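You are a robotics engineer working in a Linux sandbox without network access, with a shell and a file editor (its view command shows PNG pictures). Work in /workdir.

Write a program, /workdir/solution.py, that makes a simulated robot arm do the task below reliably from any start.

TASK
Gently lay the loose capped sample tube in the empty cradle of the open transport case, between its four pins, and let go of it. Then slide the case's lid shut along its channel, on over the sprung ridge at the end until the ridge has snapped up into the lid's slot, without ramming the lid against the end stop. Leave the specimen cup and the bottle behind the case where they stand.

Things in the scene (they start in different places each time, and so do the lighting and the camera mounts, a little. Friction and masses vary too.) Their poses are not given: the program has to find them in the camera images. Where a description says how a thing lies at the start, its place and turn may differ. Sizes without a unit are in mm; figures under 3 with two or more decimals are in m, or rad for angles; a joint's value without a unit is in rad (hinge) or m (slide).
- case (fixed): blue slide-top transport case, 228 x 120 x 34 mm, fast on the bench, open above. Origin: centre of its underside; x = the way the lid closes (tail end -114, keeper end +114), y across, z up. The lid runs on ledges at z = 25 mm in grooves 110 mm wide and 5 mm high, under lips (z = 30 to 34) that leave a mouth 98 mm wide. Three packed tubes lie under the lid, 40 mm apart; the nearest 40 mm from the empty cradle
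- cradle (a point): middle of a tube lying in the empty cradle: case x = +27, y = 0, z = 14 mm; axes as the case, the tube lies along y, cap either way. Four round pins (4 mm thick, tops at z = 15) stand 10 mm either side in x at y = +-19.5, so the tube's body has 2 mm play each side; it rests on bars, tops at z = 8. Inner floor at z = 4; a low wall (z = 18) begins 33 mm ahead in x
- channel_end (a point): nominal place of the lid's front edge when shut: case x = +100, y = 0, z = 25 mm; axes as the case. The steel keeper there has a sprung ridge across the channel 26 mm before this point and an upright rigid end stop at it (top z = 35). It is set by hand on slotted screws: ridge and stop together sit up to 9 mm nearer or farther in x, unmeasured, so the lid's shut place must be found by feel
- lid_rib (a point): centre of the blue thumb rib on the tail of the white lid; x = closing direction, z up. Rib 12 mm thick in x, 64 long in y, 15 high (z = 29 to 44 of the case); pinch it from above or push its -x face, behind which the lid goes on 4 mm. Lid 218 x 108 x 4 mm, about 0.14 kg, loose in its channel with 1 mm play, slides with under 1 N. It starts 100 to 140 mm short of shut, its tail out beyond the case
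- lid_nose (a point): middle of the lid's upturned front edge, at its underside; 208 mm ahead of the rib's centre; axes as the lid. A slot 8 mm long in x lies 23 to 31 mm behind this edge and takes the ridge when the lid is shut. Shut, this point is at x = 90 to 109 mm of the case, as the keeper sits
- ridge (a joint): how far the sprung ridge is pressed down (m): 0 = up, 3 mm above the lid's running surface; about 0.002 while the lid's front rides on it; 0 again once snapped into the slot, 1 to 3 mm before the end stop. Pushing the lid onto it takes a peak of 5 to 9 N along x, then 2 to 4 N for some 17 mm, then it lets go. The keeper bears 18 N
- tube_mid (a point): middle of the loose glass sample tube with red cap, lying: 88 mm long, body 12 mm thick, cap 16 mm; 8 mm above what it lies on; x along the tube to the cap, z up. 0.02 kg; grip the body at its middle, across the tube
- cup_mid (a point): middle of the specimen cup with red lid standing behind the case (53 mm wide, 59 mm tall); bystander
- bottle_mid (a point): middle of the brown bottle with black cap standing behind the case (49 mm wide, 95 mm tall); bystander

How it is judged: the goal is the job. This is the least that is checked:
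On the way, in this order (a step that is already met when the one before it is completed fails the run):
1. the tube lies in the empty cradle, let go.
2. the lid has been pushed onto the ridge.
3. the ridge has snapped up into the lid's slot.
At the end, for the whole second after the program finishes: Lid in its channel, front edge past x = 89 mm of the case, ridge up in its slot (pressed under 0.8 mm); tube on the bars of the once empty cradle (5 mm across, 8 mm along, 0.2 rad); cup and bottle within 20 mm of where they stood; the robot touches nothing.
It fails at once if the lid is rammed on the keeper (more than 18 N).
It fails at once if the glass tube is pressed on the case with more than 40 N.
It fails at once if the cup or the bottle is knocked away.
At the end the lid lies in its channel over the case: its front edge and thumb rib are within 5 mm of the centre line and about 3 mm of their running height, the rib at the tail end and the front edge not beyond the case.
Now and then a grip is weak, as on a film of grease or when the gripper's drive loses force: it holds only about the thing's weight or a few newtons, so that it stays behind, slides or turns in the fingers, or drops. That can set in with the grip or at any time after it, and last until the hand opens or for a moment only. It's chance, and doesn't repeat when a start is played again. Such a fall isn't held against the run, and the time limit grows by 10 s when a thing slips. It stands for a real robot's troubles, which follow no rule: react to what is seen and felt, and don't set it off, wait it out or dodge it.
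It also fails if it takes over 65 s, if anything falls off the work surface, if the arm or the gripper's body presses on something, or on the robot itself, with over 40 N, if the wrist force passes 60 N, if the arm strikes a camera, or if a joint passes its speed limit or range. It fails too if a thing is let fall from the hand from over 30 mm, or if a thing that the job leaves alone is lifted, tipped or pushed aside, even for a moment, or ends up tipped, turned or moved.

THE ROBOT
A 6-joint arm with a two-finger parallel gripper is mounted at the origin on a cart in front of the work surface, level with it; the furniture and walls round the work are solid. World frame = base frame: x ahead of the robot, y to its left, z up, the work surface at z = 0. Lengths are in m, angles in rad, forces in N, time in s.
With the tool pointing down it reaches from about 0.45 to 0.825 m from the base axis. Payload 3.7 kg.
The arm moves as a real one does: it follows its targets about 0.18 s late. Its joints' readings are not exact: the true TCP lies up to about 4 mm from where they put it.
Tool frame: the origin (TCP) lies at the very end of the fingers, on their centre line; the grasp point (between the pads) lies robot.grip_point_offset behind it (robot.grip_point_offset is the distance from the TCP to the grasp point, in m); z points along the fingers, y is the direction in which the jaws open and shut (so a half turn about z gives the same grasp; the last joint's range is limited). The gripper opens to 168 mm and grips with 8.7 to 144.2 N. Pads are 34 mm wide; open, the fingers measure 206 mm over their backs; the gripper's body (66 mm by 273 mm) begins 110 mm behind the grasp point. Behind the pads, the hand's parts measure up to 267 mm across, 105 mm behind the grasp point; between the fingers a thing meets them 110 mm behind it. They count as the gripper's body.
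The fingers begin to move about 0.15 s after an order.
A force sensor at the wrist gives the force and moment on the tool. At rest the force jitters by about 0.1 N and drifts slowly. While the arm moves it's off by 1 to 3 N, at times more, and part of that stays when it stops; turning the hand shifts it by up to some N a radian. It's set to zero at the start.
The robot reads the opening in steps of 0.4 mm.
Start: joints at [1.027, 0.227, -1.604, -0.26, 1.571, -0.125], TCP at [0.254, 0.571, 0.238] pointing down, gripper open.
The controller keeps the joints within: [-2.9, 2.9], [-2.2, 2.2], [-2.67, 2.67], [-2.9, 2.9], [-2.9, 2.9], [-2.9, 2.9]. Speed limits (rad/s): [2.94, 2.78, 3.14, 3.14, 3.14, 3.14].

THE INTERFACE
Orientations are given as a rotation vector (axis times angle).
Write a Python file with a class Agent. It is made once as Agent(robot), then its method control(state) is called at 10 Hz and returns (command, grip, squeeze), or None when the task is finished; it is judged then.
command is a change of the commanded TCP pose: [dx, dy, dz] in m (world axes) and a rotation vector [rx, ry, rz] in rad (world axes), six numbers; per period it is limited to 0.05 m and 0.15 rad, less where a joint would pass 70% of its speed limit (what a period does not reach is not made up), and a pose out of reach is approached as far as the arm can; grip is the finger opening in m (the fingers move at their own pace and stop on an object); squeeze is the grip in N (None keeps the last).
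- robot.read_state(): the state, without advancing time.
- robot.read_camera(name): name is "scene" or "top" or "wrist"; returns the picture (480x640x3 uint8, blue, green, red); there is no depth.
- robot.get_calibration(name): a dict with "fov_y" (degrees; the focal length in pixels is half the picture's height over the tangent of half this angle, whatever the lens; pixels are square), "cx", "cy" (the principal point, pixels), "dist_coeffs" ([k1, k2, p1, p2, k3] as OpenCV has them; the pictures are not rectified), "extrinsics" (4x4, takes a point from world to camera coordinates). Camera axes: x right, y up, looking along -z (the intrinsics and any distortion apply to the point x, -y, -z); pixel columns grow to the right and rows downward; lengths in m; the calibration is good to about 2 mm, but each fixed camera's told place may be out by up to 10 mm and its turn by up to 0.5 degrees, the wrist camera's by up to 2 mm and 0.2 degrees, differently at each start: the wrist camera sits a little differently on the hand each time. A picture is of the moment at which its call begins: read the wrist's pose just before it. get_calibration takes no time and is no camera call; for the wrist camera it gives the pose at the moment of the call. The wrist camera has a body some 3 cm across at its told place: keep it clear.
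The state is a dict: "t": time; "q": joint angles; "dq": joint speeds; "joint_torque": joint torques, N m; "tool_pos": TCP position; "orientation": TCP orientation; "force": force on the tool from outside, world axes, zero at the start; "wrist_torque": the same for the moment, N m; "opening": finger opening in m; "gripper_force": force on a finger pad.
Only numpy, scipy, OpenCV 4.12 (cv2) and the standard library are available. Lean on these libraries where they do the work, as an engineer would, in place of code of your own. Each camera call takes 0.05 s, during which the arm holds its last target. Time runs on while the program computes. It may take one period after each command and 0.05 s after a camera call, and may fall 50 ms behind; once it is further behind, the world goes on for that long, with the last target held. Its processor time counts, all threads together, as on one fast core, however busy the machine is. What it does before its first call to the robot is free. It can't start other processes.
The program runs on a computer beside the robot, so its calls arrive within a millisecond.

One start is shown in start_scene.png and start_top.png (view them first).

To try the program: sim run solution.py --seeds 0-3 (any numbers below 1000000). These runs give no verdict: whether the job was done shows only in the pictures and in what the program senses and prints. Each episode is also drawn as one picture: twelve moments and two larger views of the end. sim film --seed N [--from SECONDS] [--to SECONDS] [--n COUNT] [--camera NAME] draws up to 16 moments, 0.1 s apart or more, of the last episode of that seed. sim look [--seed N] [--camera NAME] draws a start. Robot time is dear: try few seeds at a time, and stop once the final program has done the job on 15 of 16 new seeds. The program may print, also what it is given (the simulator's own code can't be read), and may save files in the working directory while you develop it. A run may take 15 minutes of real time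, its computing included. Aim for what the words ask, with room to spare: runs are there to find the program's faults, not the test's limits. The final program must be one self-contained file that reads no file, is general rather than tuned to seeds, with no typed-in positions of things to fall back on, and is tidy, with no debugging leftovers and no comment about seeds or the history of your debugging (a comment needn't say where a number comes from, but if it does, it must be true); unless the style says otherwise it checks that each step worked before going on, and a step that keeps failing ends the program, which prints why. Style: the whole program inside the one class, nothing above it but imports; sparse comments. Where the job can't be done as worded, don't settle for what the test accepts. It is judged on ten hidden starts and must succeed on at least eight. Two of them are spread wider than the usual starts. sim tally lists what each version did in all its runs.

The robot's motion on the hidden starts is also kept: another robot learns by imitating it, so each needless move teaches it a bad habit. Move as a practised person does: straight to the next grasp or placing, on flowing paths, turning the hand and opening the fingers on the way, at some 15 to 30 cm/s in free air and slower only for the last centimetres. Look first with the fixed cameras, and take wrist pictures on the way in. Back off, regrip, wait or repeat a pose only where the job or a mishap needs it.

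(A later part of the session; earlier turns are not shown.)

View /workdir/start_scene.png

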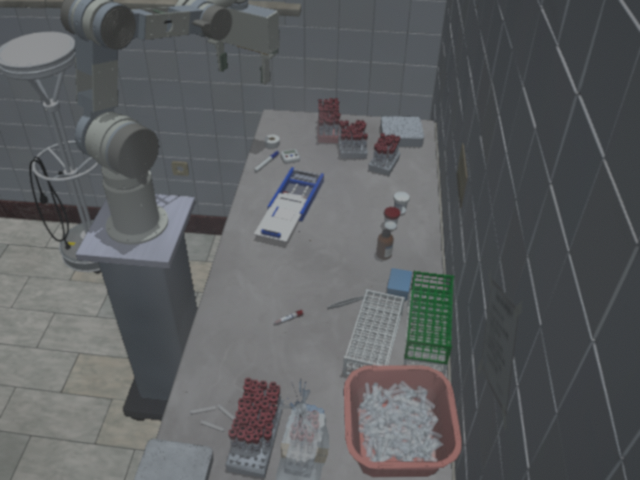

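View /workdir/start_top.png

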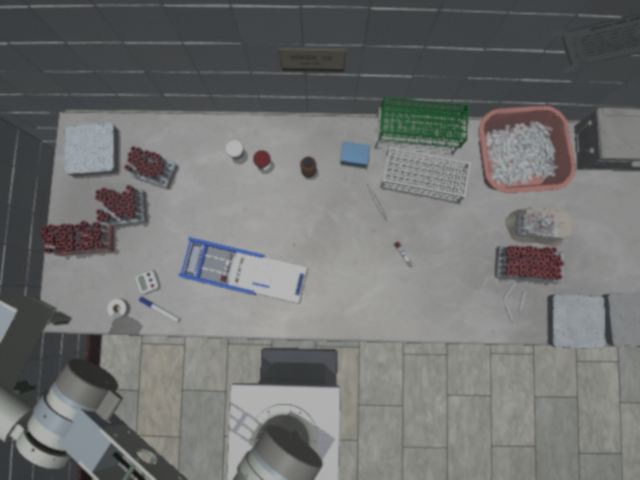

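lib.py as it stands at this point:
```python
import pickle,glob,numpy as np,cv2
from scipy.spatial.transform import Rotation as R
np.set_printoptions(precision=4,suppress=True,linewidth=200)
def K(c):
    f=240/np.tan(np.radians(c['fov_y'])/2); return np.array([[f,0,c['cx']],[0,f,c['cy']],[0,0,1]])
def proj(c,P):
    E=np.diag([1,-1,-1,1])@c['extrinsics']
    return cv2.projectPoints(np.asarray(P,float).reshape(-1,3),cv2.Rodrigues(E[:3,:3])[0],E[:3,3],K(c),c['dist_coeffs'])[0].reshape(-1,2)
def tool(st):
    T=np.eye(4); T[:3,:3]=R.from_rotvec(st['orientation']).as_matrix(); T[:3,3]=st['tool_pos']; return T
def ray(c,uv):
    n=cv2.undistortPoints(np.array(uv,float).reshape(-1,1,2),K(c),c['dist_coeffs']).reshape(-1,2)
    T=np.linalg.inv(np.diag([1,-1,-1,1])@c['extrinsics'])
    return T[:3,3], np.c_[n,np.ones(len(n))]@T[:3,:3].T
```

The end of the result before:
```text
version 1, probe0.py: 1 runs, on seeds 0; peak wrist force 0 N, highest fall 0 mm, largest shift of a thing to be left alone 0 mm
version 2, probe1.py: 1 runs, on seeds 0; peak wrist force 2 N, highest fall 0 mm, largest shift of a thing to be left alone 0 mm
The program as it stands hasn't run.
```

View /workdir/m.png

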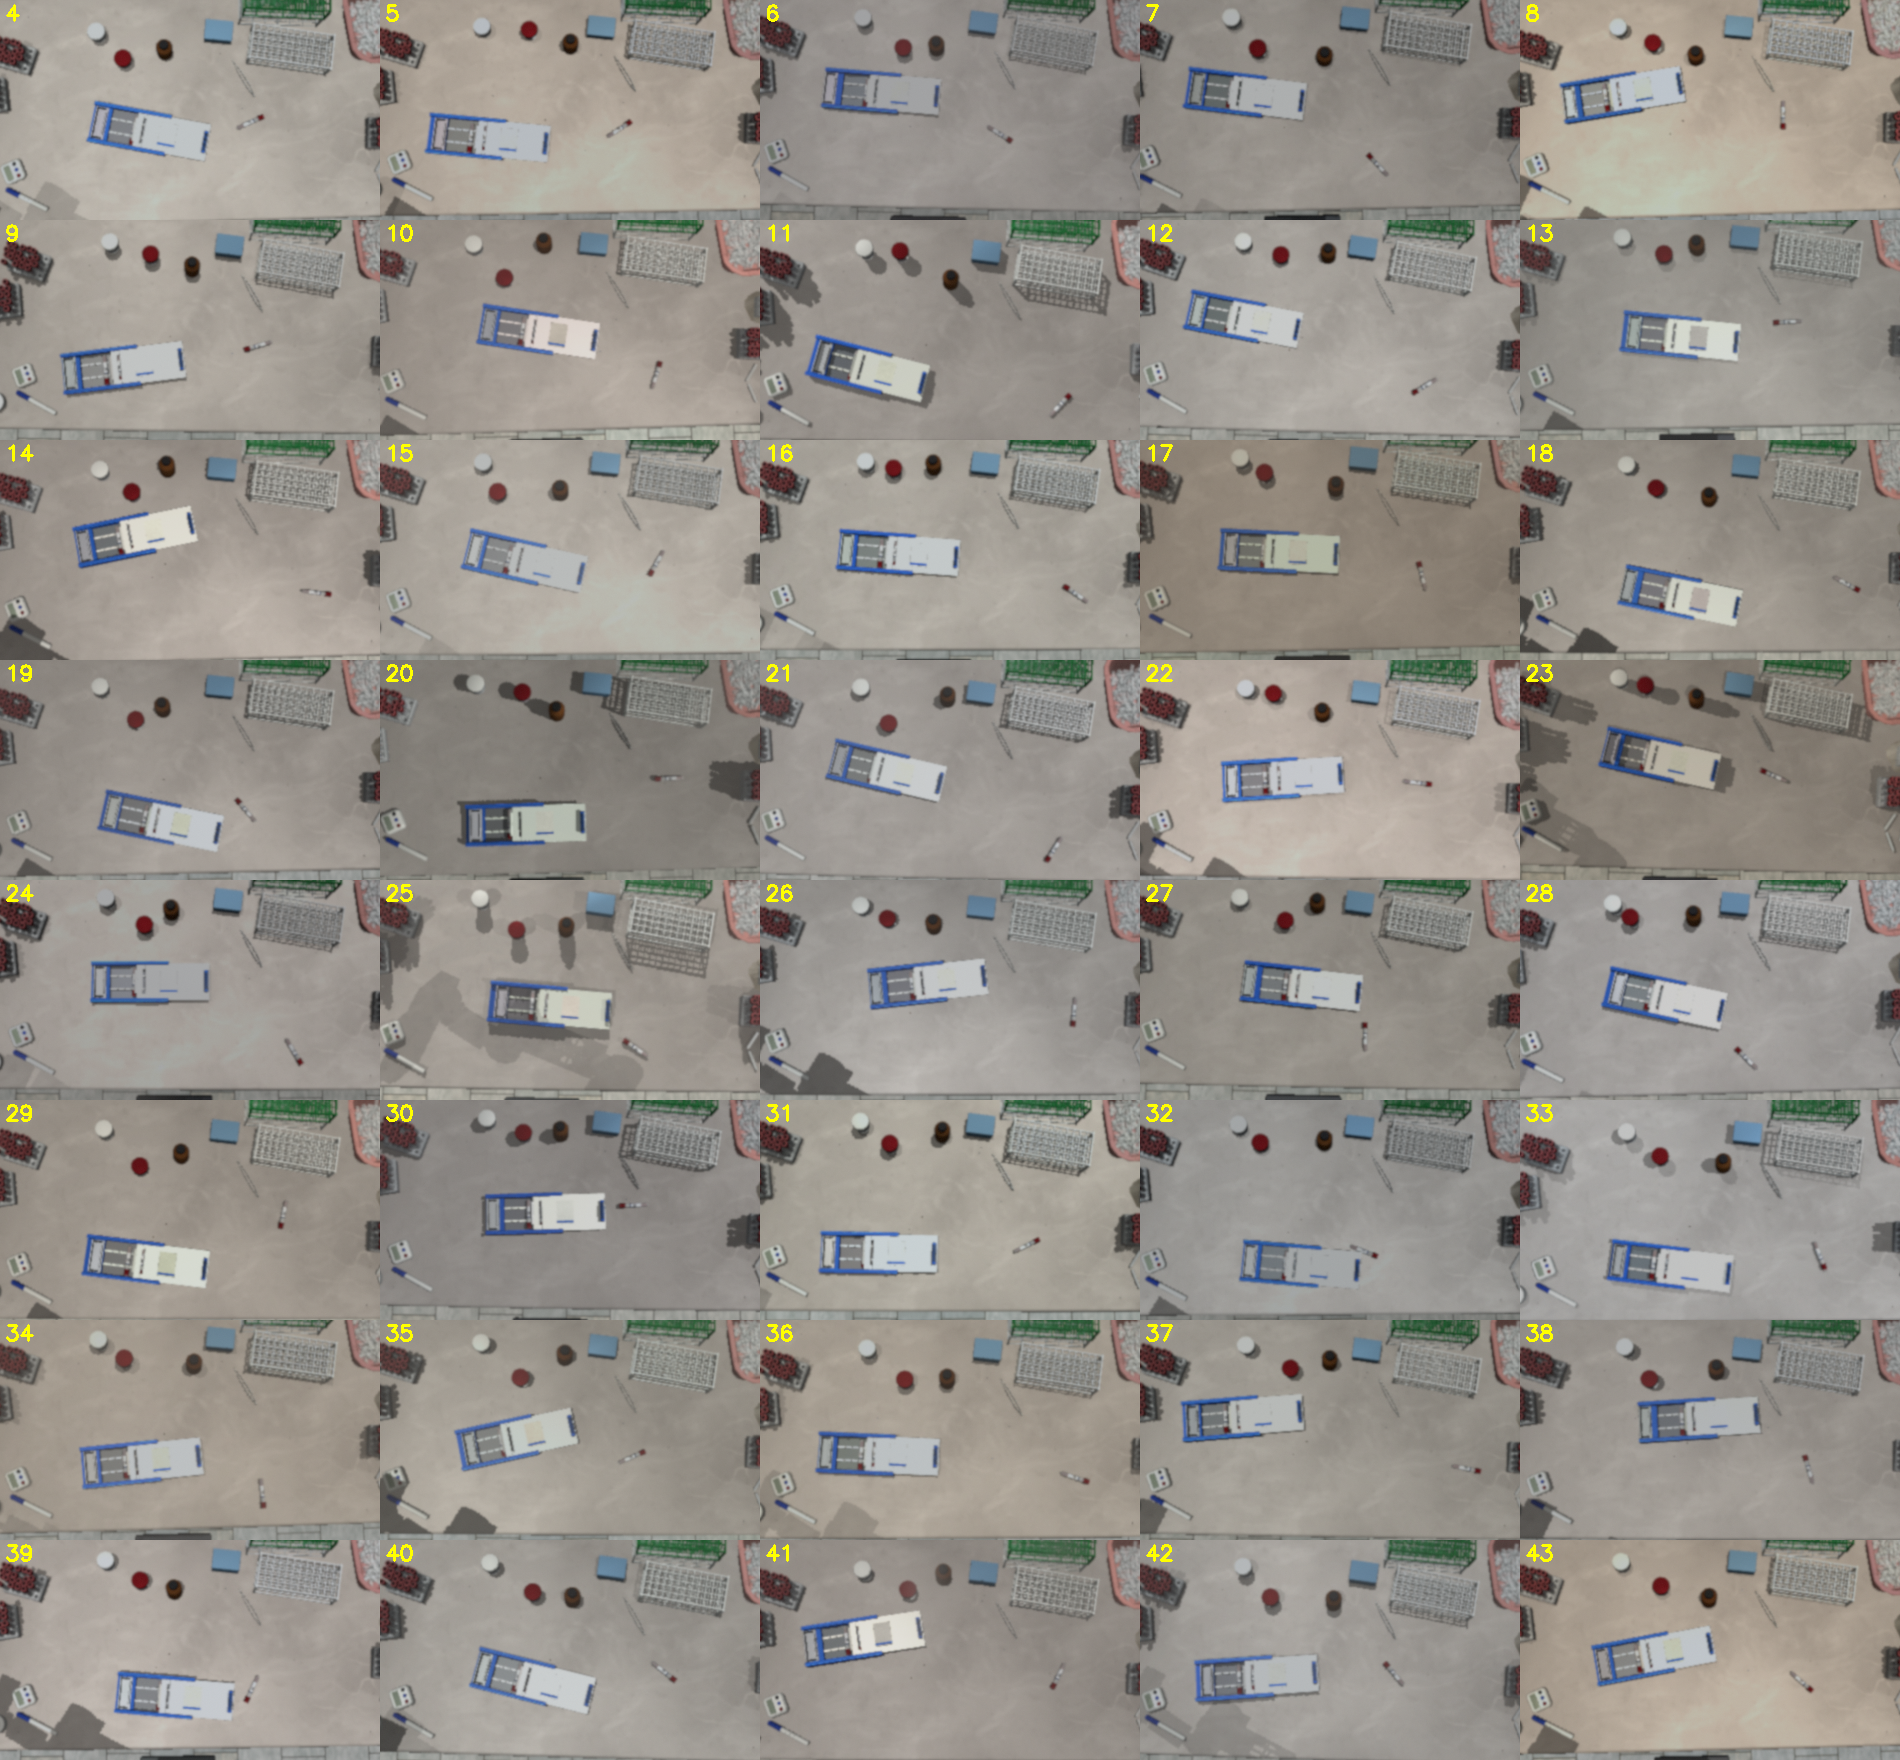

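```bash
cd /workdir; for s in 1 6 8 11 15 17 20 23 25 32 41 30; do f=$(sim look --seed $s --camera wrist | sed 's/picture: //'); mv $f looks/wrist_$s.png; done; python3 -c "
import cv2,numpy as np
a=[]
for i in [1,6,8,11,15,17,20,23,25,32,41,30]:
    im=cv2.imread(f'looks/wrist_{i}.png')[245:385,130:610].copy(); f=cv2.GaussianBlur(im.astype('f4'),(0,0),.8)
    g=(f[...,1]-(f[...,0]+f[...,2])/2)/(f[...,1]+10)
    print(i,im[60,55],im[60,410],im[60,25],im[60,445])
    g=cv2.cvtColor(np.clip(g*1200+60,0,255).astype('u1'),cv2.COLOR_GRAY2BGR)
    cv2.putText(im,str(i),(5,20),0,.7,(0,255,255),2); a.append(np.hstack([im,g]))
cv2.imwrite('m.png',np.vstack([np.hstack(a[i:i+2]) for i in range(0,12,2)]))"
```

View /workdir/m.png

```text
1 [50 56 53] [56 61 60] [81 87 92] [84 89 94]
6 [38 40 37] [40 44 40] [70 74 74] [71 75 76]
8 [42 46 45] [39 44 43] [72 77 83] [73 79 84]
11 [54 59 56] [43 48 45] [131 136 142] [130 136 142]
15 [49 52 50] [43 48 45] [58 60 59] [71 75 77]
17 [44 50 47] [44 49 46] [64 72 75] [76 84 88]
20 [63 71 65] [51 56 51] [83 87 89] [80 84 86]
23 [43 49 48] [44 51 48] [139 151 160] [140 152 160]
25 [67 75 69] [47 53 49] [108 114 118] [107 113 116]
32 [41 44 40] [41 45 40] [76 78 78] [75 79 79]
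41 [51 56 50] [51 56 51] [82 86 87] [81 84 86]
30 [43 48 43] [43 48 44] [77 80 81] [78 81 82]
```

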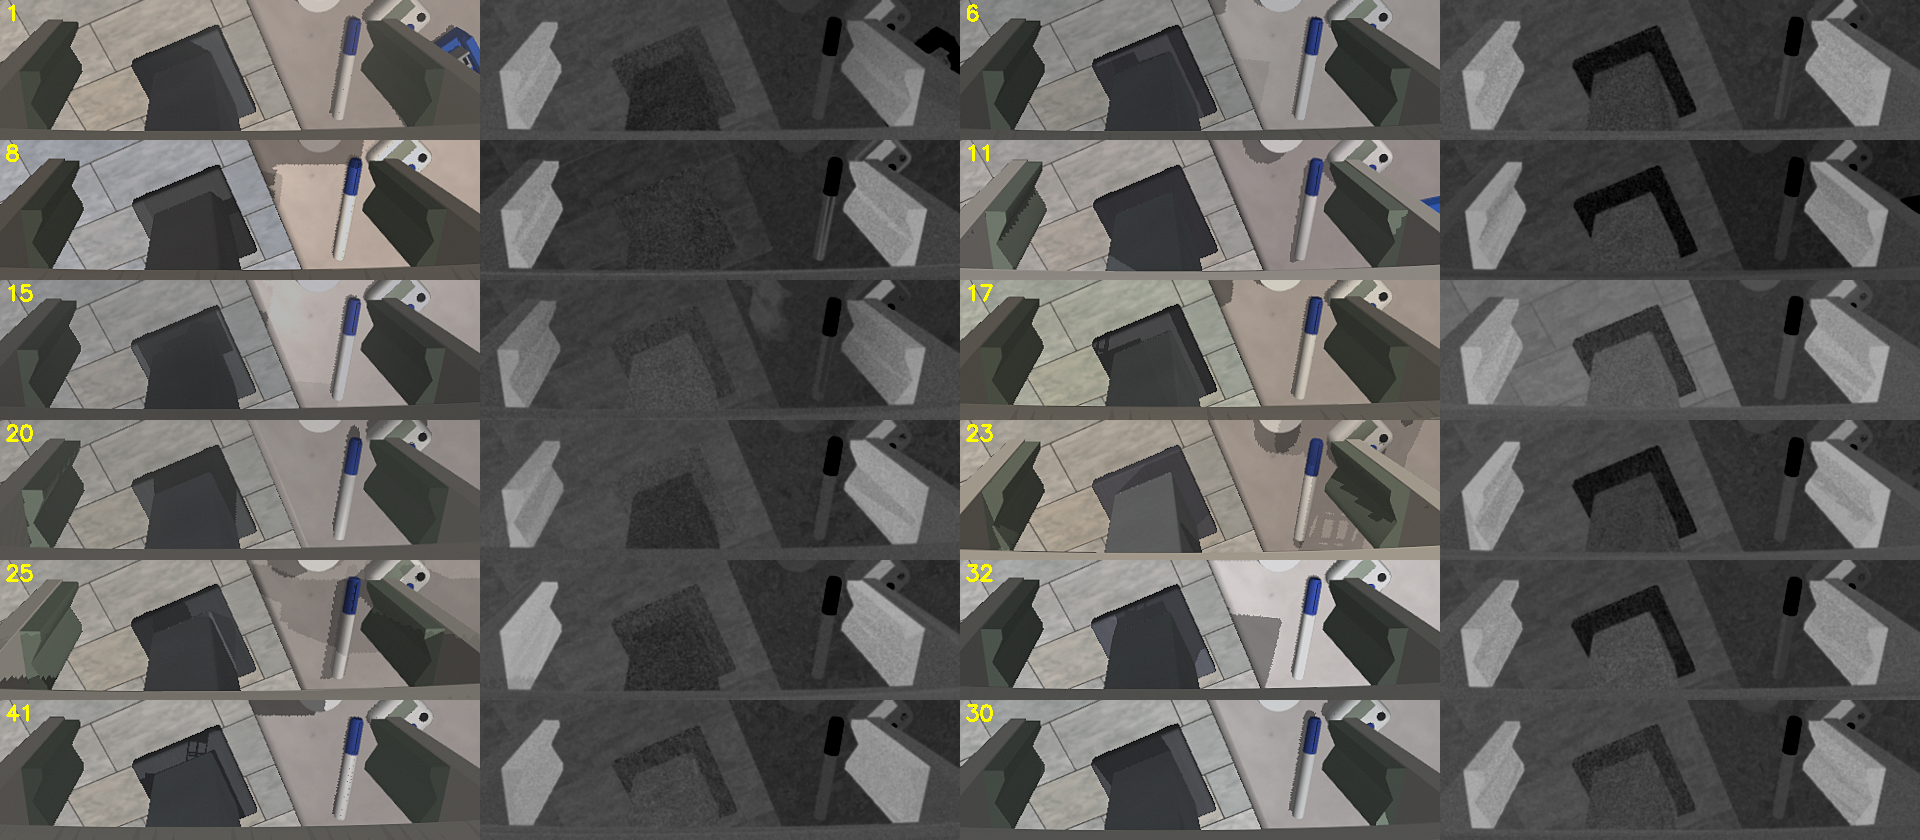

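```bash
cd /workdir; cat > e.py <<'E'
from lib import *
from scipy.optimize import least_squares
import time
log,pics=pickle.load(open('d/p1.pkl','rb'))
d=pickle.load(open(glob.glob('d/p0*')[0],'rb'))
def samples(segs,n=None):
    P=[];T=[];I=[]
    for i,(a,b,k) in enumerate(segs):
        a=np.array(a,float);b=np.array(b,float)
        for u in (np.arange(k)+.5)/k: P.append(a+(b-a)*u);T.append((b-a)/np.linalg.norm(b-a));I.append(i)
    return np.array(P),np.array(T),np.array(I)
def measure(score,uv,n,reach):
    s=np.arange(-reach-1,reach+1.01,.5)
    g=(uv[:,None]+n[:,None]*s[None,:,None]).astype('f4')
    p=cv2.remap(score,g[...,0],g[...,1],cv2.INTER_LINEAR)
    dd=p[:,:-2]-p[:,2:]; dd=dd[:,:-2]+2*dd[:,1:-1]+dd[:,2:]
    k=dd.argmax(1).clip(1,dd.shape[1]-2); r=np.arange(len(k))
    a,b,c=dd[r,k-1],dd[r,k],dd[r,k+1]
    return s[k+2]+.25*np.clip((a-c)/(a-2*b+c-1e-6),-2,2), b/4
def padsegs(h,w,v,dep,zt):
    out=[]
    for s in(1,-1):
        pts=[(w,h+8.5,zt),(w,h,zt),(v,h,zt),(0,h+dep,zt),(-v,h,zt),(-w,h,zt),(-w,h,zt-50)]
        for a,b,k in zip(pts,pts[1:],[8,4,10,10,4,20]):
            a=np.array(a)*[1,s,1];b=np.array(b)*[1,s,1]
            out.append((a,b,k) if s>0 else (b,a,k))
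    return out
for im,c,st in [(*d['wrist'],d['st'])]+[p[1:] for p in pics if p[0] in('c150','c90')]:
    T=tool(st); score=-im.astype('f4').mean(2); h=st['opening']*500
    def f(x):
        P,Tn,I=samples(padsegs(h,*x[3:],0)); P=P+x[:3]
        W=lambda P:proj(c,P/1000@T[:3,:3].T+T[:3,3])
        uv=W(P); t=W(P+Tn)-uv; t/=np.linalg.norm(t,axis=1)[:,None]
        return uv,np.c_[-t[:,1],t[:,0]]
    x=np.array([0,0,0,16,12,5.])
    for reach in (6,3,2):
        uv,n=f(x); o,g=measure(score,uv,n,reach); q=uv+n*o[:,None]; ok=g>5
        r=least_squares(lambda x:((f(x)[0]-q)*n).sum(1)[ok],x,loss='cauchy',f_scale=.5); x=r.x
    print(x,ok.sum(),np.median(abs(r.fun)))
# case rectified at several heights
t,im,c,st=[p for p in pics if p[0]=='c90'][0]
E
python3 e.py
cat >> e.py <<'E'
def casesegs(side,q):
    # side: sign of case y of the camera
    n=side; wx0,wx1,yi,yo,ye,zb,L=q
    segs=[((-110,49*n,34),(110,49*n,34),30,(0,-n,0)),((-110,yo*n,0),(110,yo*n,0),30,(0,n,0)),((-110,-ye*n,33.4),(110,-ye*n,33.4),30,(0,-n,0)),
      ((5,-yi*n,4),(55,-yi*n,4),10,(0,n,0)),((wx0,-38,18),(wx0,38,18),20,(-1,0,0)),((wx1,-38,zb),(wx1,38,zb),20,(1,0,0))]
    for s in (1,-1):
        for e in(1,-1): segs.append(((e*L,s*50,34),(e*L,s*57,34),5,(e,0,0)))
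    return segs
for t,im,c,st in pics:
  if t in('c150','c90','c50','c50b','rib'):
    f4=im.astype('f4'); lin=f4[...,0]-f4[...,2]; rat=lin/(f4[...,0]+f4[...,2]+20)*200
    def f(x,q=(60,74,50,60,59.4,18,114)):
        segs=casesegs(-1,q); P,Tn,I=samples([s[:3] for s in segs]); O=np.array([s[3] for s in segs],float)[I]
        Rm=R.from_euler('z',x[3]/100).as_matrix(); W=lambda P:proj(c,(P@Rm.T+x[:3])/1000)
        uv=W(P); t=W(P+Tn)-uv; t/=np.linalg.norm(t,axis=1)[:,None]; n=np.c_[-t[:,1],t[:,0]]; n*=np.sign(((W(P+O)-uv)*n).sum(1))[:,None]
        return uv,n,I
    x=np.array([513,59,0,132.3])
    for sc,reach in ((rat,20),(rat,8),(rat,4),(lin,2)):
        uv,n,I=f(x); o,g=measure(sc,uv,n,reach); q=uv+n*o[:,None]; ok=g>12
        r=least_squares(lambda x:((f(x)[0]-q)*n).sum(1)[ok],x,loss='cauchy',f_scale=reach/4); x=r.x
    uv,n,I=f(x); o,g=measure(lin,uv,n,5); ok=g>12
    print(t,x,ok.sum(),[round(float(np.median(o[ok&(I==i)])),2) if (ok&(I==i)).any() else None for i in range(I.max()+1)])
    v=cv2.resize(im,None,fx=3,fy=3,interpolation=cv2.INTER_CUBIC)
    Rm=R.from_euler('z',x[3]/100).as_matrix()
    pins=proj(c,(np.array([[27+a,b,15] for a in(10,-10) for b in(19.5,-19.5)])@Rm.T+x[:3])/1000)
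    for p in np.r_[uv,pins]: cv2.circle(v,tuple(np.round(p*3+1).astype(int).tolist()),1,(0,255,255),-1)
    cv2.imwrite(f'd/v_{t}.png',v[450:1150,600:1900])
cv2.imwrite('m.png',np.vstack([cv2.imread(f'd/v_{t}.png') for t in('c90','c50')]))
E
python3 e.py
```

View /workdir/m.png

```text
[-1.0971  0.4141 -1.8924 15.691  11.73    6.1678] 112 0.17220471738889892
[-0.9581  0.4364 -2.0427 15.9147 11.7142  6.1007] 109 0.179558021803683
[-1.0239  0.4778 -1.9675 15.9557 11.7161  5.8136] 102 0.16966036871141904
[-1.0971  0.4141 -1.8924 15.691  11.73    6.1678] 112 0.17220471738889892
[-0.9581  0.4364 -2.0427 15.9147 11.7142  6.1007] 109 0.179558021803683
[-1.0239  0.4778 -1.9675 15.9557 11.7161  5.8136] 102 0.16966036871141904
c150 [502.1485  56.1163  -0.8269 133.3402] 158 [-0.54, -0.13, 0.33, 0.48, 0.35, 0.42, -0.15, -1.33, -0.55, -0.61]
c90 [502.3006  55.7638  -1.5084 133.4393] 138 [-0.54, -0.28, 1.13, 0.17, 0.34, 0.63, None, None, -0.46, -0.18]
c50 [502.3013  55.3794  -1.9846 133.5318] 101 [-0.56, -0.27, 1.67, -0.12, 0.16, 1.17, None, None, -0.2, -0.15]
c50b [502.5958  55.9746  -1.5529 133.1583] 113 [-0.52, -0.36, 1.86, -0.05, 0.95, 0.33, None, None, -0.97, -0.05]
rib [498.6791  45.3185   2.0555 133.6561] 96 [-0.6, -0.38, 0.05, 0.83, -0.06, -2.2, None, None, None, -2.96]
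```

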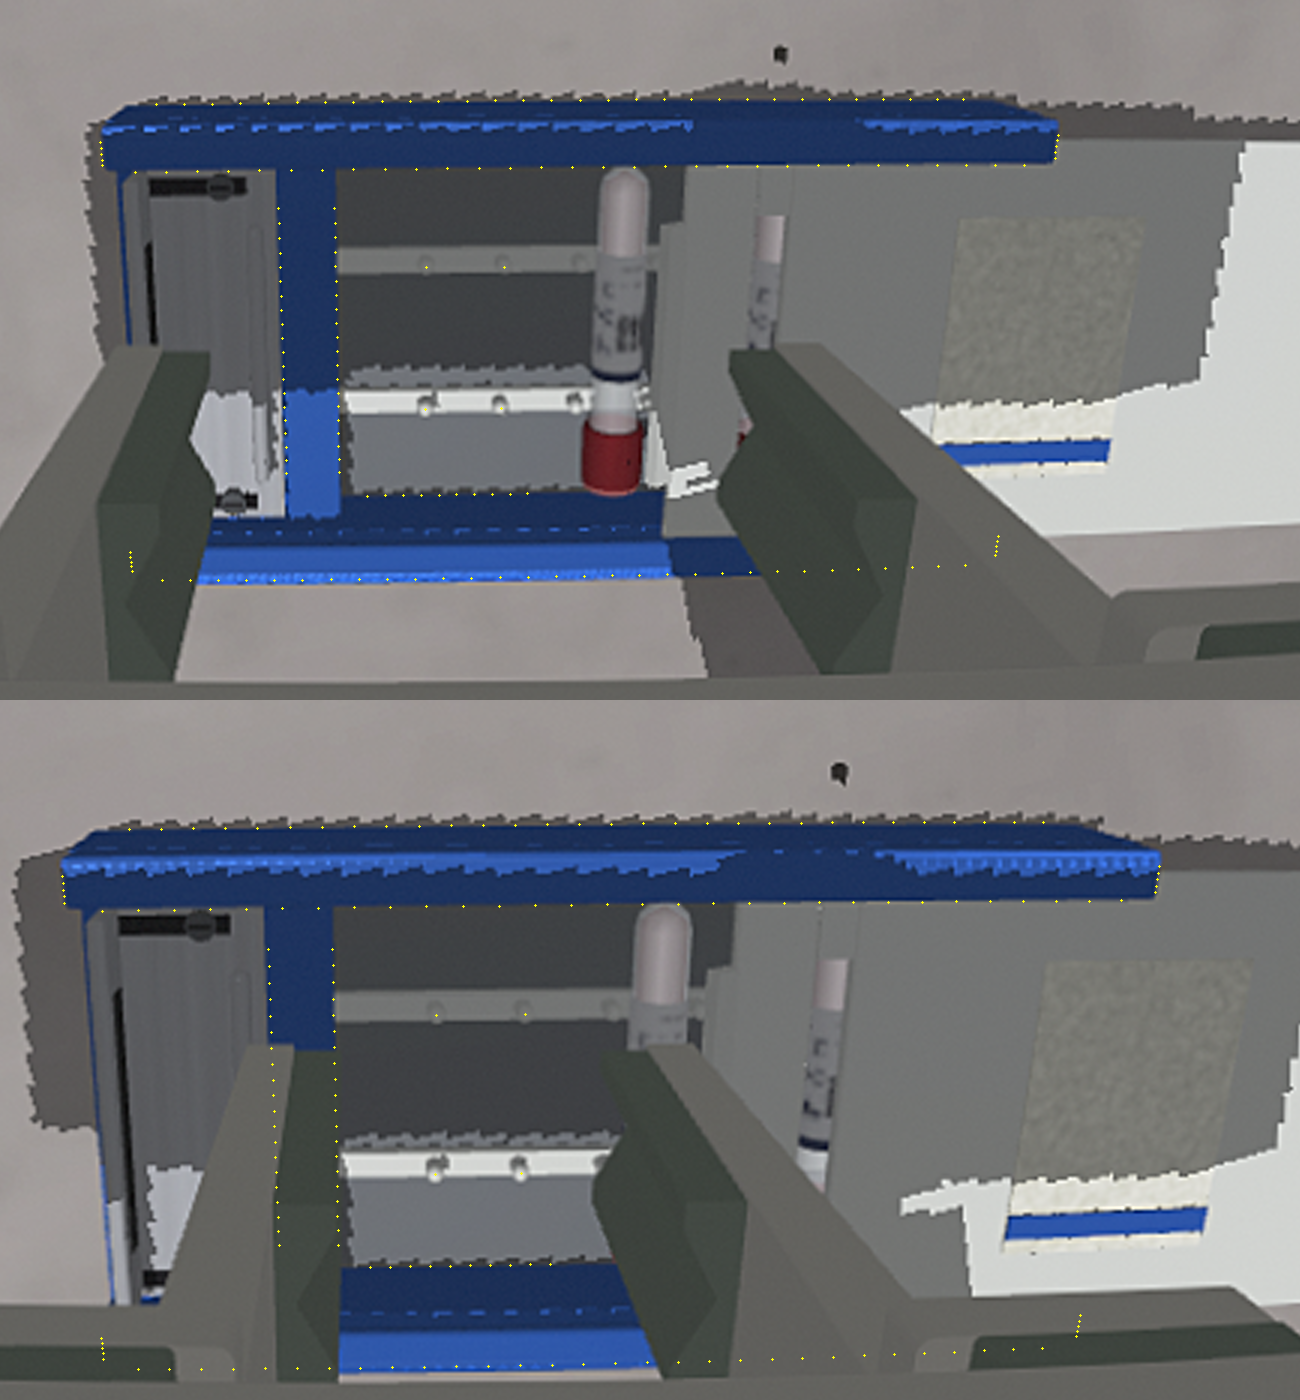

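```bash
cd /workdir; cat > solution.py <<'E'
from types import SimpleNamespace

import cv2
import numpy as np
from scipy.interpolate import BSpline
from scipy.ndimage import gaussian_filter1d
from scipy.optimize import least_squares
from scipy.spatial.transform import Rotation


class Agent:
    """Lays the loose tube in the case's empty cradle, then slides the lid shut by feel.

    Lengths are in mm. A pose is an array [x, y, z, yaw]; the hand always points down.
    """

    PERIOD = 0.1
    CRUISE, ACCELERATION, TURN_RATE = 280.0, 550.0, 1.25
    CRADLE = np.array([27.0, 0.0, 14.0])
    CAP_OFFSET = 35.3  # tube's middle to the cap's centre
    AXIS_HEIGHT = 8.0
    FINGER_THICKNESS, FINGER_HALF_WIDTH = 19.0, 17.0
    RIB_TO_NOSE = 208.0
    CARRY_HEIGHT = 112.0  # clears the bottle
    UP = np.array([0.0, 0.0, 1.0, 0.0])

    def __init__(self, robot):
        cv2.setNumThreads(1)
        self.robot = robot
        self.mount_error = np.zeros(3)
        self.opening, self.squeeze = 168.0, 20.0
        self.target = None
        self.steps = self.job()

    def control(self, state):
        self.time = state["t"]
        self.force = np.array(state["force"])
        self.gap = 1000 * state["opening"]
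        self.q = state["q"]
        axes = Rotation.from_rotvec(state["orientation"]).as_matrix()
        self.hand = np.append(1000 * state["tool_pos"], np.arctan2(axes[1, 0], axes[0, 0]))
        if self.target is None:
            self.target = self.hand.copy()
        try:
            return next(self.steps, None)
        except RuntimeError as reason:
            print(f"Stopped at {self.time:.1f} s: {reason}")
            return None

    # Geometry

    @staticmethod
    def wrap(angle, period=2 * np.pi):
        return (angle + period / 2) % period - period / 2

    @staticmethod
    def turn(yaw):
        c, s = np.cos(yaw), np.sin(yaw)
        return np.array([[c, -s, 0], [s, c, 0], [0, 0, 1]])

    def to_world(self, pose, points):
        return np.asarray(points, float) @ self.turn(pose[3]).T + pose[:3]

    def to_local(self, pose, points):
        return (np.asarray(points, float) - pose[:3]) @ self.turn(pose[3])

    # Cameras

    def look(self, name):
        state = self.robot.read_state()
        calibration = self.robot.get_calibration(name)
        image = self.robot.read_camera(name).astype(np.float32)
        focal = 240 / np.tan(np.radians(calibration["fov_y"]) / 2)
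        pose = np.linalg.inv(np.diag([1, -1, -1, 1]) @ calibration["extrinsics"])
        view = SimpleNamespace(
            image=image, focal=focal, axes=pose[:3, :3], centre=1000 * pose[:3, 3],
            matrix=np.array([[focal, 0, calibration["cx"]], [0, focal, calibration["cy"]], [0, 0, 1]]),
            distortion=np.array(calibration["dist_coeffs"], float),
            tool_axes=Rotation.from_rotvec(state["orientation"]).as_matrix(),
            tool_pos=1000 * state["tool_pos"], gap=1000 * state["opening"],
            hidden=np.zeros(image.shape[:2], np.uint8))
        if name == "wrist":
            view.centre -= view.tool_axes @ self.mount_error
            self.mask_hand(view)
        return view

    def mask_hand(self, view):
        inner = view.gap / 2
        for side in (1, -1):
            for near, far, low, high in ((0, 11, 1, -64), (8, 21, 1, -125), (8, 75, -114, -125)):
                box = [(x, side * (inner + y), z) for x in (-18, 19) for y in (near, far) for z in (low, high)]
                outline = cv2.convexHull(np.int32(np.round(self.project(view, self.on_tool(view, box)))))
                cv2.fillConvexPoly(view.hidden, outline, 1)
        view.hidden[int(self.project(view, self.on_tool(view, [(35, 0, -121)]))[0, 1]):] = 1

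    @staticmethod
    def on_tool(view, points):
        return np.asarray(points, float) @ view.tool_axes.T + view.tool_pos

    @staticmethod
    def project(view, points):
        local = (np.reshape(points, (-1, 3)) - view.centre) @ view.axes
        pixels = cv2.projectPoints(local, np.zeros(3), np.zeros(3), view.matrix, view.distortion)[0]
        return pixels.reshape(np.shape(points)[:-1] + (2,))

    @staticmethod
    def at_height(view, pixels, z):
        flat = cv2.undistortPoints(np.array(pixels, float).reshape(-1, 1, 2), view.matrix, view.distortion)
        rays = cv2.convertPointsToHomogeneous(flat)[:, 0] @ view.axes.T
        return view.centre + rays * (z - view.centre[2]) / rays[:, 2:]

    @staticmethod
    def sample(image, pixels, border=0):
        return cv2.remap(image, np.float32(pixels), None, cv2.INTER_LINEAR, borderValue=border)

    def visible(self, view, pixels):
        return self.sample(view.hidden, pixels, border=1) == 0

    @staticmethod
    def blobs(mask, least):
        count, labels, stats, _ = cv2.connectedComponentsWithStats(np.uint8(mask))
        for label in range(1, count):
            x, y, width, height, area = stats[label]
            if area >= least:
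                yield np.argwhere(labels[y:y + height, x:x + width] == label)[:, ::-1] + (x, y)

    @staticmethod
    def blueness(view):
        """Blue over red, as a difference and as a ratio that shadows leave alone."""
        blue, _, red = cv2.split(view.image)
        red = red * np.median(blue[::8, ::8] / (red[::8, ::8] + 1))
        return blue - red, 200 * (blue - red) / (blue + red + 20)

    def fit_edges(self, view, edges, place, start, stages, spread):
        """Fits the parameters of place(parameters, points) so that model edges meet image edges.

        An edge is (from, to, outward direction, samples); a stage is (image, search range in pixels,
        least step). Returns the parameters and, per edge, how many samples agree with them.
        """
        owner = np.concatenate([[i] * edge[3] for i, edge in enumerate(edges)])
        points = np.concatenate([np.linspace(a, b, n + 2)[1:-1] for a, b, _, n in edges])
        along = np.array([np.subtract(b, a) / 100 for a, b, _, _ in edges])[owner]
        outward = np.array([edge[2] for edge in edges], float)[owner]
        fit, rows = np.array(start, float), np.arange(len(points))
        for image, reach, least in stages:
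            pixels, ahead, outside = self.project(
                view, np.array([place(fit, points + step) for step in (0, along, outward)]))
            normal = (ahead - pixels)[:, ::-1] * (1, -1)
            normal *= (np.sign(np.sum(normal * (outside - pixels), 1)) / np.linalg.norm(normal, axis=1))[:, None]
            offsets = np.arange(-reach - 1, reach + 1.1, 0.5)
            scan = pixels[:, None] + normal[:, None] * offsets[:, None]
            fall = -2 * gaussian_filter1d(self.sample(image, scan), 1.2, axis=1, order=1)
            peak = fall[:, 1:-1].argmax(1) + 1
            before, top, after = (fall[rows, peak + k] for k in (-1, 0, 1))
            shift = offsets[peak] + 0.25 * np.clip((before - after) / (before - 2 * top + after - 1e-6), -2, 2)
            found = (top > least) & self.visible(view, scan[:, [0, -1]]).all(1)
            nudged = self.project(view, np.array([place(fit + d, points) for d in np.diag(spread) / 100]))
            slope = (100 * np.sum((nudged - pixels) * normal, 2).T)[found]
            prior = (fit - start) / spread
            jacobian = np.vstack([slope, 0.2 * np.eye(len(fit))])
            wanted = np.concatenate([shift[found], -0.2 * prior])
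            result = least_squares(lambda d: jacobian @ d - wanted, np.zeros(len(fit)), lambda d: jacobian,
                                   loss="soft_l1", f_scale=reach / 8, max_nfev=15)
            fit += result.x * spread
        agrees = np.abs(result.fun[:len(slope)]) < 1
        return fit, np.bincount(owner[found][agrees], minlength=len(edges))

    def calibrate_wrist(self):
        """Finds how far the wrist camera is from its told place, from the outline of the pads."""
        view = self.look("wrist")
        view.hidden[:] = 0
        outline = np.array([(15.8, 8.5, 0), (15.8, 0, 0), (11.7, 0, 0), (0, 6, 0),
                            (-11.7, 0, 0), (-15.8, 0, 0), (-15.8, 0, -50)]) + (0, view.gap / 2, 0)
        outward = np.array([(1, 0, 0)] + [(0, -1, 0)] * 4 + [(-1, 0, 0)])
        edges = [(a * mirror, b * mirror, out * mirror, n) for mirror in ((1, 1, 1), (1, -1, 1))
                 for a, b, out, n in zip(outline, outline[1:], outward, (10, 4, 10, 10, 4, 20))]
        darkness = -view.image.mean(2)
        error, agree = self.fit_edges(view, edges, lambda shift, points: self.on_tool(view, points + shift),
                                      np.zeros(3), [(darkness, r, 4) for r in (7, 3, 2)], np.full(3, 2.0))
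        if agree.sum() > 50 and np.abs(error).max() < 5:
            self.mount_error = error

    # Finding the case and its lid

    @staticmethod
    def case_edges(eye):
        """Outline of the blue parts as seen from eye, in case coordinates."""
        wall = 18 if eye[0] > 60 else 4
        edges = [((60, -40, wall), (60, 40, wall), (-1, 0, 0), 24)]
        for side in (1, -1):
            y, z = (60, 0) if side * eye[1] > 60 else (59.8, 33.5)
            edges.append(((-110, side * y, z), (110, side * y, z), (0, side, 0), 30))
            if side * eye[1] > 49:
                edges.append(((-110, side * 49.3, 33.8), (110, side * 49.3, 33.8), (0, -side, 0), 30))
            else:
                edges.append(((5, side * 50, 4), (55, side * 50, 4), (0, -side, 0), 8))
            for end in (1, -1):
                if end * eye[0] < 114:
                    edges.append(((end * 113.8, side * 49, 33.8), (end * 113.8, side * 58, 33.8), (end, 0, 0), 6))
        return edges

    def fit_case(self, view, reaches, spread):
        difference, ratio = self.blueness(view)
        stages = [(ratio, reach, 5) for reach in reaches] + [(difference, 2, 5)]
        edges = self.case_edges(self.to_local(self.case, view.centre))
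        case, agree = self.fit_edges(view, edges, self.to_world, self.case, stages, np.array(spread))
        if agree[0] < 6 or agree.sum() < 55:
            return False
        self.case = case
        return True

    def find_case(self, view):
        difference, ratio = self.blueness(view)
        best = 60
        for pixels in self.blobs((ratio > 22) & (difference > 20), 150):
            points = self.at_height(view, pixels, 28)
            centre, size, angle = cv2.minAreaRect(np.float32(points[:, :2]))
            misfit = abs(max(size) - 228) + abs(min(size) - 120)
            if misfit < best:
                best = misfit
                self.case = np.array([*centre, 0, np.radians(angle + 90 * (size[1] > size[0]))])
                x, y, _ = self.to_local(self.case, points).T
                if np.median(x[np.abs(y) < 25]) < 0:  # the low wall marks the keeper end
                    self.case[3] += np.pi
        if best == 60:
            return False
        self.fit_case(view, (3,), (10, 10, 0.01, 0.05))
        return True

    def find_rib(self, view):
        """Updates the rib's x in the case, if all of the rib is in view."""
        difference, ratio = self.blueness(view)
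        for pixels in self.blobs((ratio > 22) & (difference > 14), 20):
            x, y, _ = self.to_local(self.case, self.at_height(view, pixels, self.case[2] + 37)).T
            if (50 < np.ptp(y) < 85 and np.ptp(x) < 30 and abs(y.mean()) < 12 and -290 < x.mean() < -90
                    and self.visible(view, pixels[:, None] + [(3, 0), (-3, 0)]).all()):
                self.rib = x.mean()
                return True
        return False

    # Finding the tube

    def red_spots(self, view):
        blue, green, red = cv2.split(view.image)
        rest = np.maximum(blue, green)
        redness = (red - rest) / (red + rest + 20)
        for pixels in self.blobs(redness > np.median(redness[::8, ::8]) + 0.09, 6):
            hull = cv2.convexHull(np.float32(pixels))
            moments = cv2.moments(hull)
            if moments["m00"] > 0:
                area = moments["m00"] + cv2.arcLength(hull, True) / 2
                yield np.array([moments["m10"], moments["m01"]]) / moments["m00"], area, hull

    def cap_area(self, view, area, point):
        """A spot's area in square mm, as seen square on."""
        offset = point - view.centre
        return area * (offset @ view.axes[:, 2]) ** 3 / np.linalg.norm(offset) / view.focal ** 2

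    def tube_heading(self, view, cap):
        """Direction from the tube's middle to its cap, and how plainly a body shows that way."""
        corners = np.array([(-1, -1, 0), (1, -1, 0), (1, 1, 0), (-1, 1, 0)]) * 70.0
        warp = cv2.getPerspectiveTransform(np.float32(corners[:, :2]), np.float32(self.project(view, cap + corners)))
        angles = np.radians(np.arange(360))
        back, across = np.meshgrid(np.arange(13, 74, 2.5), (-9, -3.5, 3.5, 9), indexing="ij")
        flat = (1j * across - back) * np.exp(1j * angles)[:, None, None]
        pixels = cv2.perspectiveTransform(np.stack([flat.real, flat.imag], -1).reshape(360, -1, 2), warp)
        shade = np.log(self.sample(view.image, pixels) + 20).reshape(*flat.shape, 3)
        steps = np.abs(shade[:, :, [1, 2]] - shade[:, :, [0, 3]]).mean(3)
        seen = self.visible(view, pixels).reshape(flat.shape).all(2)
        score = np.sum(np.minimum(steps.min(2), 0.2) * seen, 1) / np.maximum(seen.sum(1), 15)
        score = gaussian_filter1d(score, 2, mode="wrap")
        best = score.argmax()
        return angles[best], score[best] - np.percentile(score, 80), seen[best].mean()

    def job(self):
        yield None
E
cat > t_top.py <<'E'
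from lib import *
import time
from solution import Agent
d=pickle.load(open(glob.glob('d/p0*')[0],'rb'))
class Rb:
    def read_state(s): return s.st
    def get_calibration(s,n): return s.c
    def read_camera(s,n): return s.im
r=Rb(); r.st=d['st']; a=Agent(r)
r.im,r.c=d['wrist']; t=time.time(); a.calibrate_wrist(); print(a.mount_error,time.time()-t)
r.c=d['top'][1]
for s in range(44):
    r.im=cv2.imread(f'looks/top_{s}.png'); t=time.time(); v=a.look('top'); ok=a.find_case(v); ok2=a.find_rib(v)
    out=[]
    for uv,area,hull in a.red_spots(v):
        p=a.at_height(v,uv,8)[0]; A=a.cap_area(v,area,p)
        if 60<A<900 and 350<np.hypot(*p[:2])<900 and p[0]>280:
            h,sc,_=a.tube_heading(v,p); out.append((round(sc,3),int(A),int(p[0]),int(p[1]),int(np.degrees(h))))
    print(s,ok,ok2,a.case.round(2),'nose',round(a.rib+208),[tuple(map(float,o)) for o in sorted(out)[::-1][:3]],round(time.time()-t,3))
log,pics=pickle.load(open('d/p1.pkl','rb'))
a.case=np.array([510,60,0,1.33])
for tag,r.im,r.c,r.st in pics[:-1]:
    t=time.time(); v=a.look('wrist'); a.case=np.array([510,60,0,1.33]); ok=a.fit_case(v,(20,8,4),(10,10,3,.03)); print(tag,ok,a.case,a.find_rib(v) and a.rib,round(time.time()-t,3))
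    for uv,area,hull in a.red_spots(v):
        p=a.at_height(v,uv,8)[0]; A=a.cap_area(v,area,p)
        if 60<A<900 and p[1]<-200: print('   ',p,A,a.tube_heading(v,p))
    if tag in('t40','c150'): cv2.imwrite(f'd/h_{tag}.png',np.clip(v.image+v.hidden[...,None]*np.array([0,0,80]),0,255).astype('u1'))
cv2.imwrite('m.png',np.hstack([cv2.imread(f'd/h_{t}.png') for t in('t40','c150')]))
E
python3 t_top.py
```

View /workdir/m.png

```text
[-0.9901  0.4111 -2.0432] 0.011798858642578125
0 True True [512.21  58.26  -0.     1.32] nose -21 [(0.048, 203.0, 475.0, 55.0, 57.0), (0.047, 270.0, 566.0, -359.0, 71.0)] 0.022
1 True True [502.97 271.81  -0.     1.81] nose -22 [(0.057, 280.0, 676.0, -199.0, 25.0), (0.05, 170.0, 470.0, 252.0, 86.0)] 0.015
2 True True [544.77  27.44  -0.     1.39] nose -21 [(0.063, 267.0, 554.0, -266.0, 320.0), (0.045, 257.0, 507.0, 22.0, 159.0)] 0.014
3 True True [472.82  95.26  -0.     1.62] nose -11 [(0.046, 120.0, 437.0, 85.0, 76.0), (0.04, 235.0, 557.0, -361.0, 254.0)] 0.015
4 True True [544.31 102.54  -0.     1.38] nose -15 [(0.07, 100.0, 505.0, 99.0, 63.0), (0.056, 223.0, 577.0, -284.0, 295.0)] 0.019
5 True True [520.91 225.22  -0.     1.47] nose -23 [(0.074, 222.0, 561.0, -248.0, 302.0), (0.05, 234.0, 484.0, 219.0, 67.0)] 0.015
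6 True True [656.09 186.63  -0.     1.48] nose -15 [(0.061, 129.0, 618.0, 178.0, 67.0), (0.051, 189.0, 510.0, -249.0, 239.0)] 0.016
7 True True [651.72 235.98  -0.     1.45] nose -22 [(0.069, 87.0, 614.0, 229.0, 65.0), (0.067, 209.0, 463.0, -190.0, 41.0)] 0.014
8 True True [634.75 248.    -0.     1.73] nose -28 [(0.06, 233.0, 605.0, 228.0, 76.0), (0.05, 229.0, 551.0, -290.0, 180.0)] 0.018
9 True True [482.26 184.87  -0.     1.69] nose -27 [(0.066, 227.0, 449.0, 168.0, 72.0), (0.045, 258.0, 543.0, -242.0, 104.0)] 0.015
10 True True [600.37  78.    -0.     1.41] nose -18 [(0.072, 196.0, 498.0, -337.0, 334.0), (0.048, 222.0, 563.0, 71.0, 64.0)] 0.019
11 True True [497.38 218.38   0.     1.32] nose -12 [(0.073, 290.0, 404.0, -419.0, 316.0)] 0.013
12 True True [639.24 234.78  -0.     1.37] nose -9 [(0.049, 222.0, 417.0, -322.0, 121.0)] 0.017
13 True True [583.98  67.74  -0.     1.47] nose -11 [(0.04, 231.0, 622.0, -270.0, 93.0)] 0.012
14 True True [627.63 149.08  -0.     1.77] nose -23 [(0.071, 293.0, 503.0, 745.0, 83.0), (0.046, 228.0, 595.0, 129.0, 280.0), (0.044, 217.0, 468.0, -480.0, 261.0)] 0.02
15 True True [578.54 119.47  -0.     1.35] nose -24 [(0.061, 211.0, 540.0, 114.0, 59.0), (0.053, 224.0, 531.0, -312.0, 151.0)] 0.015
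16 True True [592.64 141.35  -0.     1.49] nose -26 [(0.081, 252.0, 557.0, 131.0, 61.0), (0.053, 269.0, 488.0, -415.0, 48.0)] 0.018
17 True True [595.1  134.97  -0.     1.52] nose -18 [(0.059, 149.0, 557.0, 126.0, 68.0), (0.038, 221.0, 557.0, -338.0, 12.0)] 0.014
18 True True [474.95  69.88  -0.     1.37] nose -16 [(0.069, 304.0, 536.0, 715.0, 81.0), (0.062, 214.0, 437.0, 66.0, 276.0), (0.034, 211.0, 482.0, -506.0, 241.0)] 0.015
19 True True [460.17  69.19  -0.     1.37] nose -18 [(0.06, 220.0, 507.0, -215.0, 38.0), (0.048, 205.0, 423.0, 66.0, 61.0)] 0.014
20 True True [439.31 112.16  -0.     1.6 ] nose -14 [(0.066, 140.0, 403.0, 102.0, 289.0), (0.038, 189.0, 572.0, -334.0, 93.0)] 0.015
21 True True [607.95 165.88  -0.     1.33] nose -9 [(0.046, 230.0, 339.0, -357.0, 153.0)] 0.013
22 True True [570.34 128.02  -0.     1.63] nose -24 [(0.06, 234.0, 537.0, 114.0, 73.0), (0.052, 227.0, 556.0, -366.0, 263.0)] 0.013
23 True True [643.65 129.14  -0.     1.34] nose -14 [(0.05, 193.0, 607.0, 128.0, 58.0), (0.044, 276.0, 596.0, -232.0, 65.0)] 0.014
24 True True [622.06 102.76  -0.     1.57] nose -16 [(0.062, 125.0, 588.0, 91.0, 63.0), (0.061, 237.0, 388.0, -394.0, 212.0)] 0.014
25 True True [555.7   49.5    0.     1.48] nose -25 [(0.094, 253.0, 519.0, 39.0, 177.0), (0.08, 216.0, 447.0, -237.0, 46.0)] 0.015
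26 True True [612.96  51.13  -0.     1.67] nose -17 [(0.057, 157.0, 580.0, 34.0, 79.0), (0.037, 214.0, 499.0, -436.0, 175.0)] 0.015
27 True True [614.63  70.29  -0.     1.45] nose -20 [(0.069, 232.0, 578.0, 62.0, 59.0), (0.053, 211.0, 495.0, -176.0, 354.0)] 0.015
28 True True [584.97 116.3   -0.     1.36] nose -20 [(0.056, 183.0, 549.0, 113.0, 52.0), (0.045, 236.0, 423.0, -155.0, 43.0)] 0.013
29 True True [454.09 116.19  -0.     1.45] nose -26 [(0.049, 227.0, 417.0, 110.0, 64.0), (0.041, 255.0, 553.0, -342.0, 166.0)] 0.012
30 True True [587.36  59.39  -0.     1.59] nose -19 [(0.093, 213.0, 553.0, 46.0, 178.0), (0.029, 245.0, 612.0, -228.0, 294.0)] 0.015
31 True True [473.63 189.45  -0.     1.55] nose -10 [(0.07, 207.0, 509.0, -330.0, 297.0)] 0.013
32 True True [442.19  68.18  -0.     1.49] nose -12 [(0.075, 207.0, 465.0, -205.0, 250.0), (0.06, 109.0, 403.0, 60.0, 284.0)] 0.013
33 True True [440.41 102.36  -0.     1.45] nose -23 [(0.077, 240.0, 432.0, -407.0, 211.0), (0.045, 300.0, 512.0, 716.0, 80.0), (0.037, 278.0, 404.0, 94.0, 65.0)] 0.019
34 True True [497.81 127.39  -0.     1.67] nose -19 [(0.052, 157.0, 465.0, 111.0, 77.0), (0.04, 206.0, 379.0, -287.0, 189.0)] 0.015
35 True True [561.43 137.24  -0.     1.78] nose -13 [(0.053, 97.0, 528.0, 121.0, 85.0), (0.039, 185.0, 533.0, -287.0, 293.0)] 0.015
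36 True True [528.87 199.27  -0.     1.52] nose -24 [(0.057, 209.0, 492.0, 187.0, 67.0), (0.053, 308.0, 524.0, 723.0, 79.0), (0.039, 220.0, 447.0, -473.0, 252.0)] 0.015
37 True True [631.66 246.95  -0.     1.65] nose -25 [(0.058, 221.0, 599.0, 232.0, 69.0), (0.041, 217.0, 479.0, -509.0, 259.0)] 0.013
38 True True [627.28  21.13  -0.     1.63] nose -23 [(0.06, 219.0, 593.0, 6.0, 74.0), (0.043, 212.0, 516.0, -355.0, 14.0)] 0.015
39 True True [465.84  26.9   -0.     1.49] nose -9 [(0.085, 70.0, 428.0, 20.0, 282.0), (0.046, 226.0, 453.0, -240.0, 155.0)] 0.014
40 True True [521.05  92.76  -0.     1.32] nose -19 [(0.055, 133.0, 485.0, 89.0, 57.0), (0.036, 216.0, 513.0, -377.0, 230.0)] 0.015
41 True False [624.87 244.2   -0.     1.72] nose -19 [(0.062, 209.0, 593.0, 225.0, 75.0), (0.033, 225.0, 493.0, -377.0, 152.0)] 0.014
42 True True [514.81 202.32  -0.     1.64] nose -25 [(0.057, 187.0, 480.0, 190.0, 67.0), (0.05, 203.0, 555.0, -240.0, 32.0)] 0.014
43 True True [571.95 150.65  -0.     1.75] nose -21 [(0.066, 206.0, 483.0, -368.0, 229.0), (0.064, 232.0, 541.0, 131.0, 82.0)] 0.014
mv False [510.    60.     0.     1.33] False 0.009
mv False [510.    60.     0.     1.33] False 0.012
mv False [510.    60.     0.     1.33] False 0.013
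mv True [504.4281  54.5314  -5.6159   1.3327] False 0.013
mv True [503.7243  55.6582  -4.2727   1.3326] False 0.012
mv True [503.0402  56.0154  -4.4994   1.3346] False 0.015
c150 True [503.119   56.2706  -3.4467   1.3333] False 0.013
c90 True [503.3302  55.9533  -3.1597   1.3342] False 0.012
c50 True [503.3962  55.6937  -3.6798   1.334 ] False 0.011
c50b True [503.419   55.7248  -3.6397   1.3338] False 0.01
rib True [502.6594  58.7942  -1.2958   1.335 ] -228.33580305237874 0.01
    [ 561.6076 -355.4529    8.    ] 246.07776704919462 (np.float64(1.2217304763960306), np.float64(0.10778618133909776), np.float64(0.56))
mv False [510.    60.     0.     1.33] -231.17425840689714 0.009
    [ 561.6258 -355.496     8.    ] 254.9292989071121 (np.float64(1.2217304763960306), np.float64(0.11630946409059335), np.float64(0.6))
mv False [510.    60.     0.     1.33] False 0.009
    [ 561.458  -355.9372    8.    ] 283.45868603854893 (np.float64(1.2217304763960306), np.float64(0.09250821022221066), np.float64(1.0))
mv False [510.    60.     0.     1.33] -231.72978298456434 0.012
    [ 561.1318 -356.5216    8.    ] 316.68148040602256 (np.float64(1.239183768915974), np.float64(0.15130127159358192), np.float64(1.0))
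mv False [510.    60.     0.     1.33] -232.3704841833478 0.007
    [ 560.4703 -357.2181    8.    ] 319.75097235444713 (np.float64(1.2566370614359172), np.float64(0.08761238364037138), np.float64(0.32))
t120 False [510.    60.     0.     1.33] -232.90354723061867 0.007
    [ 560.271  -357.7361    8.    ] 304.088211538798 (np.float64(1.2217304763960306), np.float64(0.12089267184568521), np.float64(1.0))
    [ 770.1475 -597.0259    8.    ] 820.9255209636657 (np.float64(5.009094953223726), np.float64(0.04685873526010216), np.float64(1.0))
t40 False [510.    60.     0.     1.33] False 0.007
    [ 560.3701 -358.021     8.    ] 313.9940822099806 (np.float64(1.2217304763960306), np.float64(0.11238254641566373), np.float64(1.0))
```

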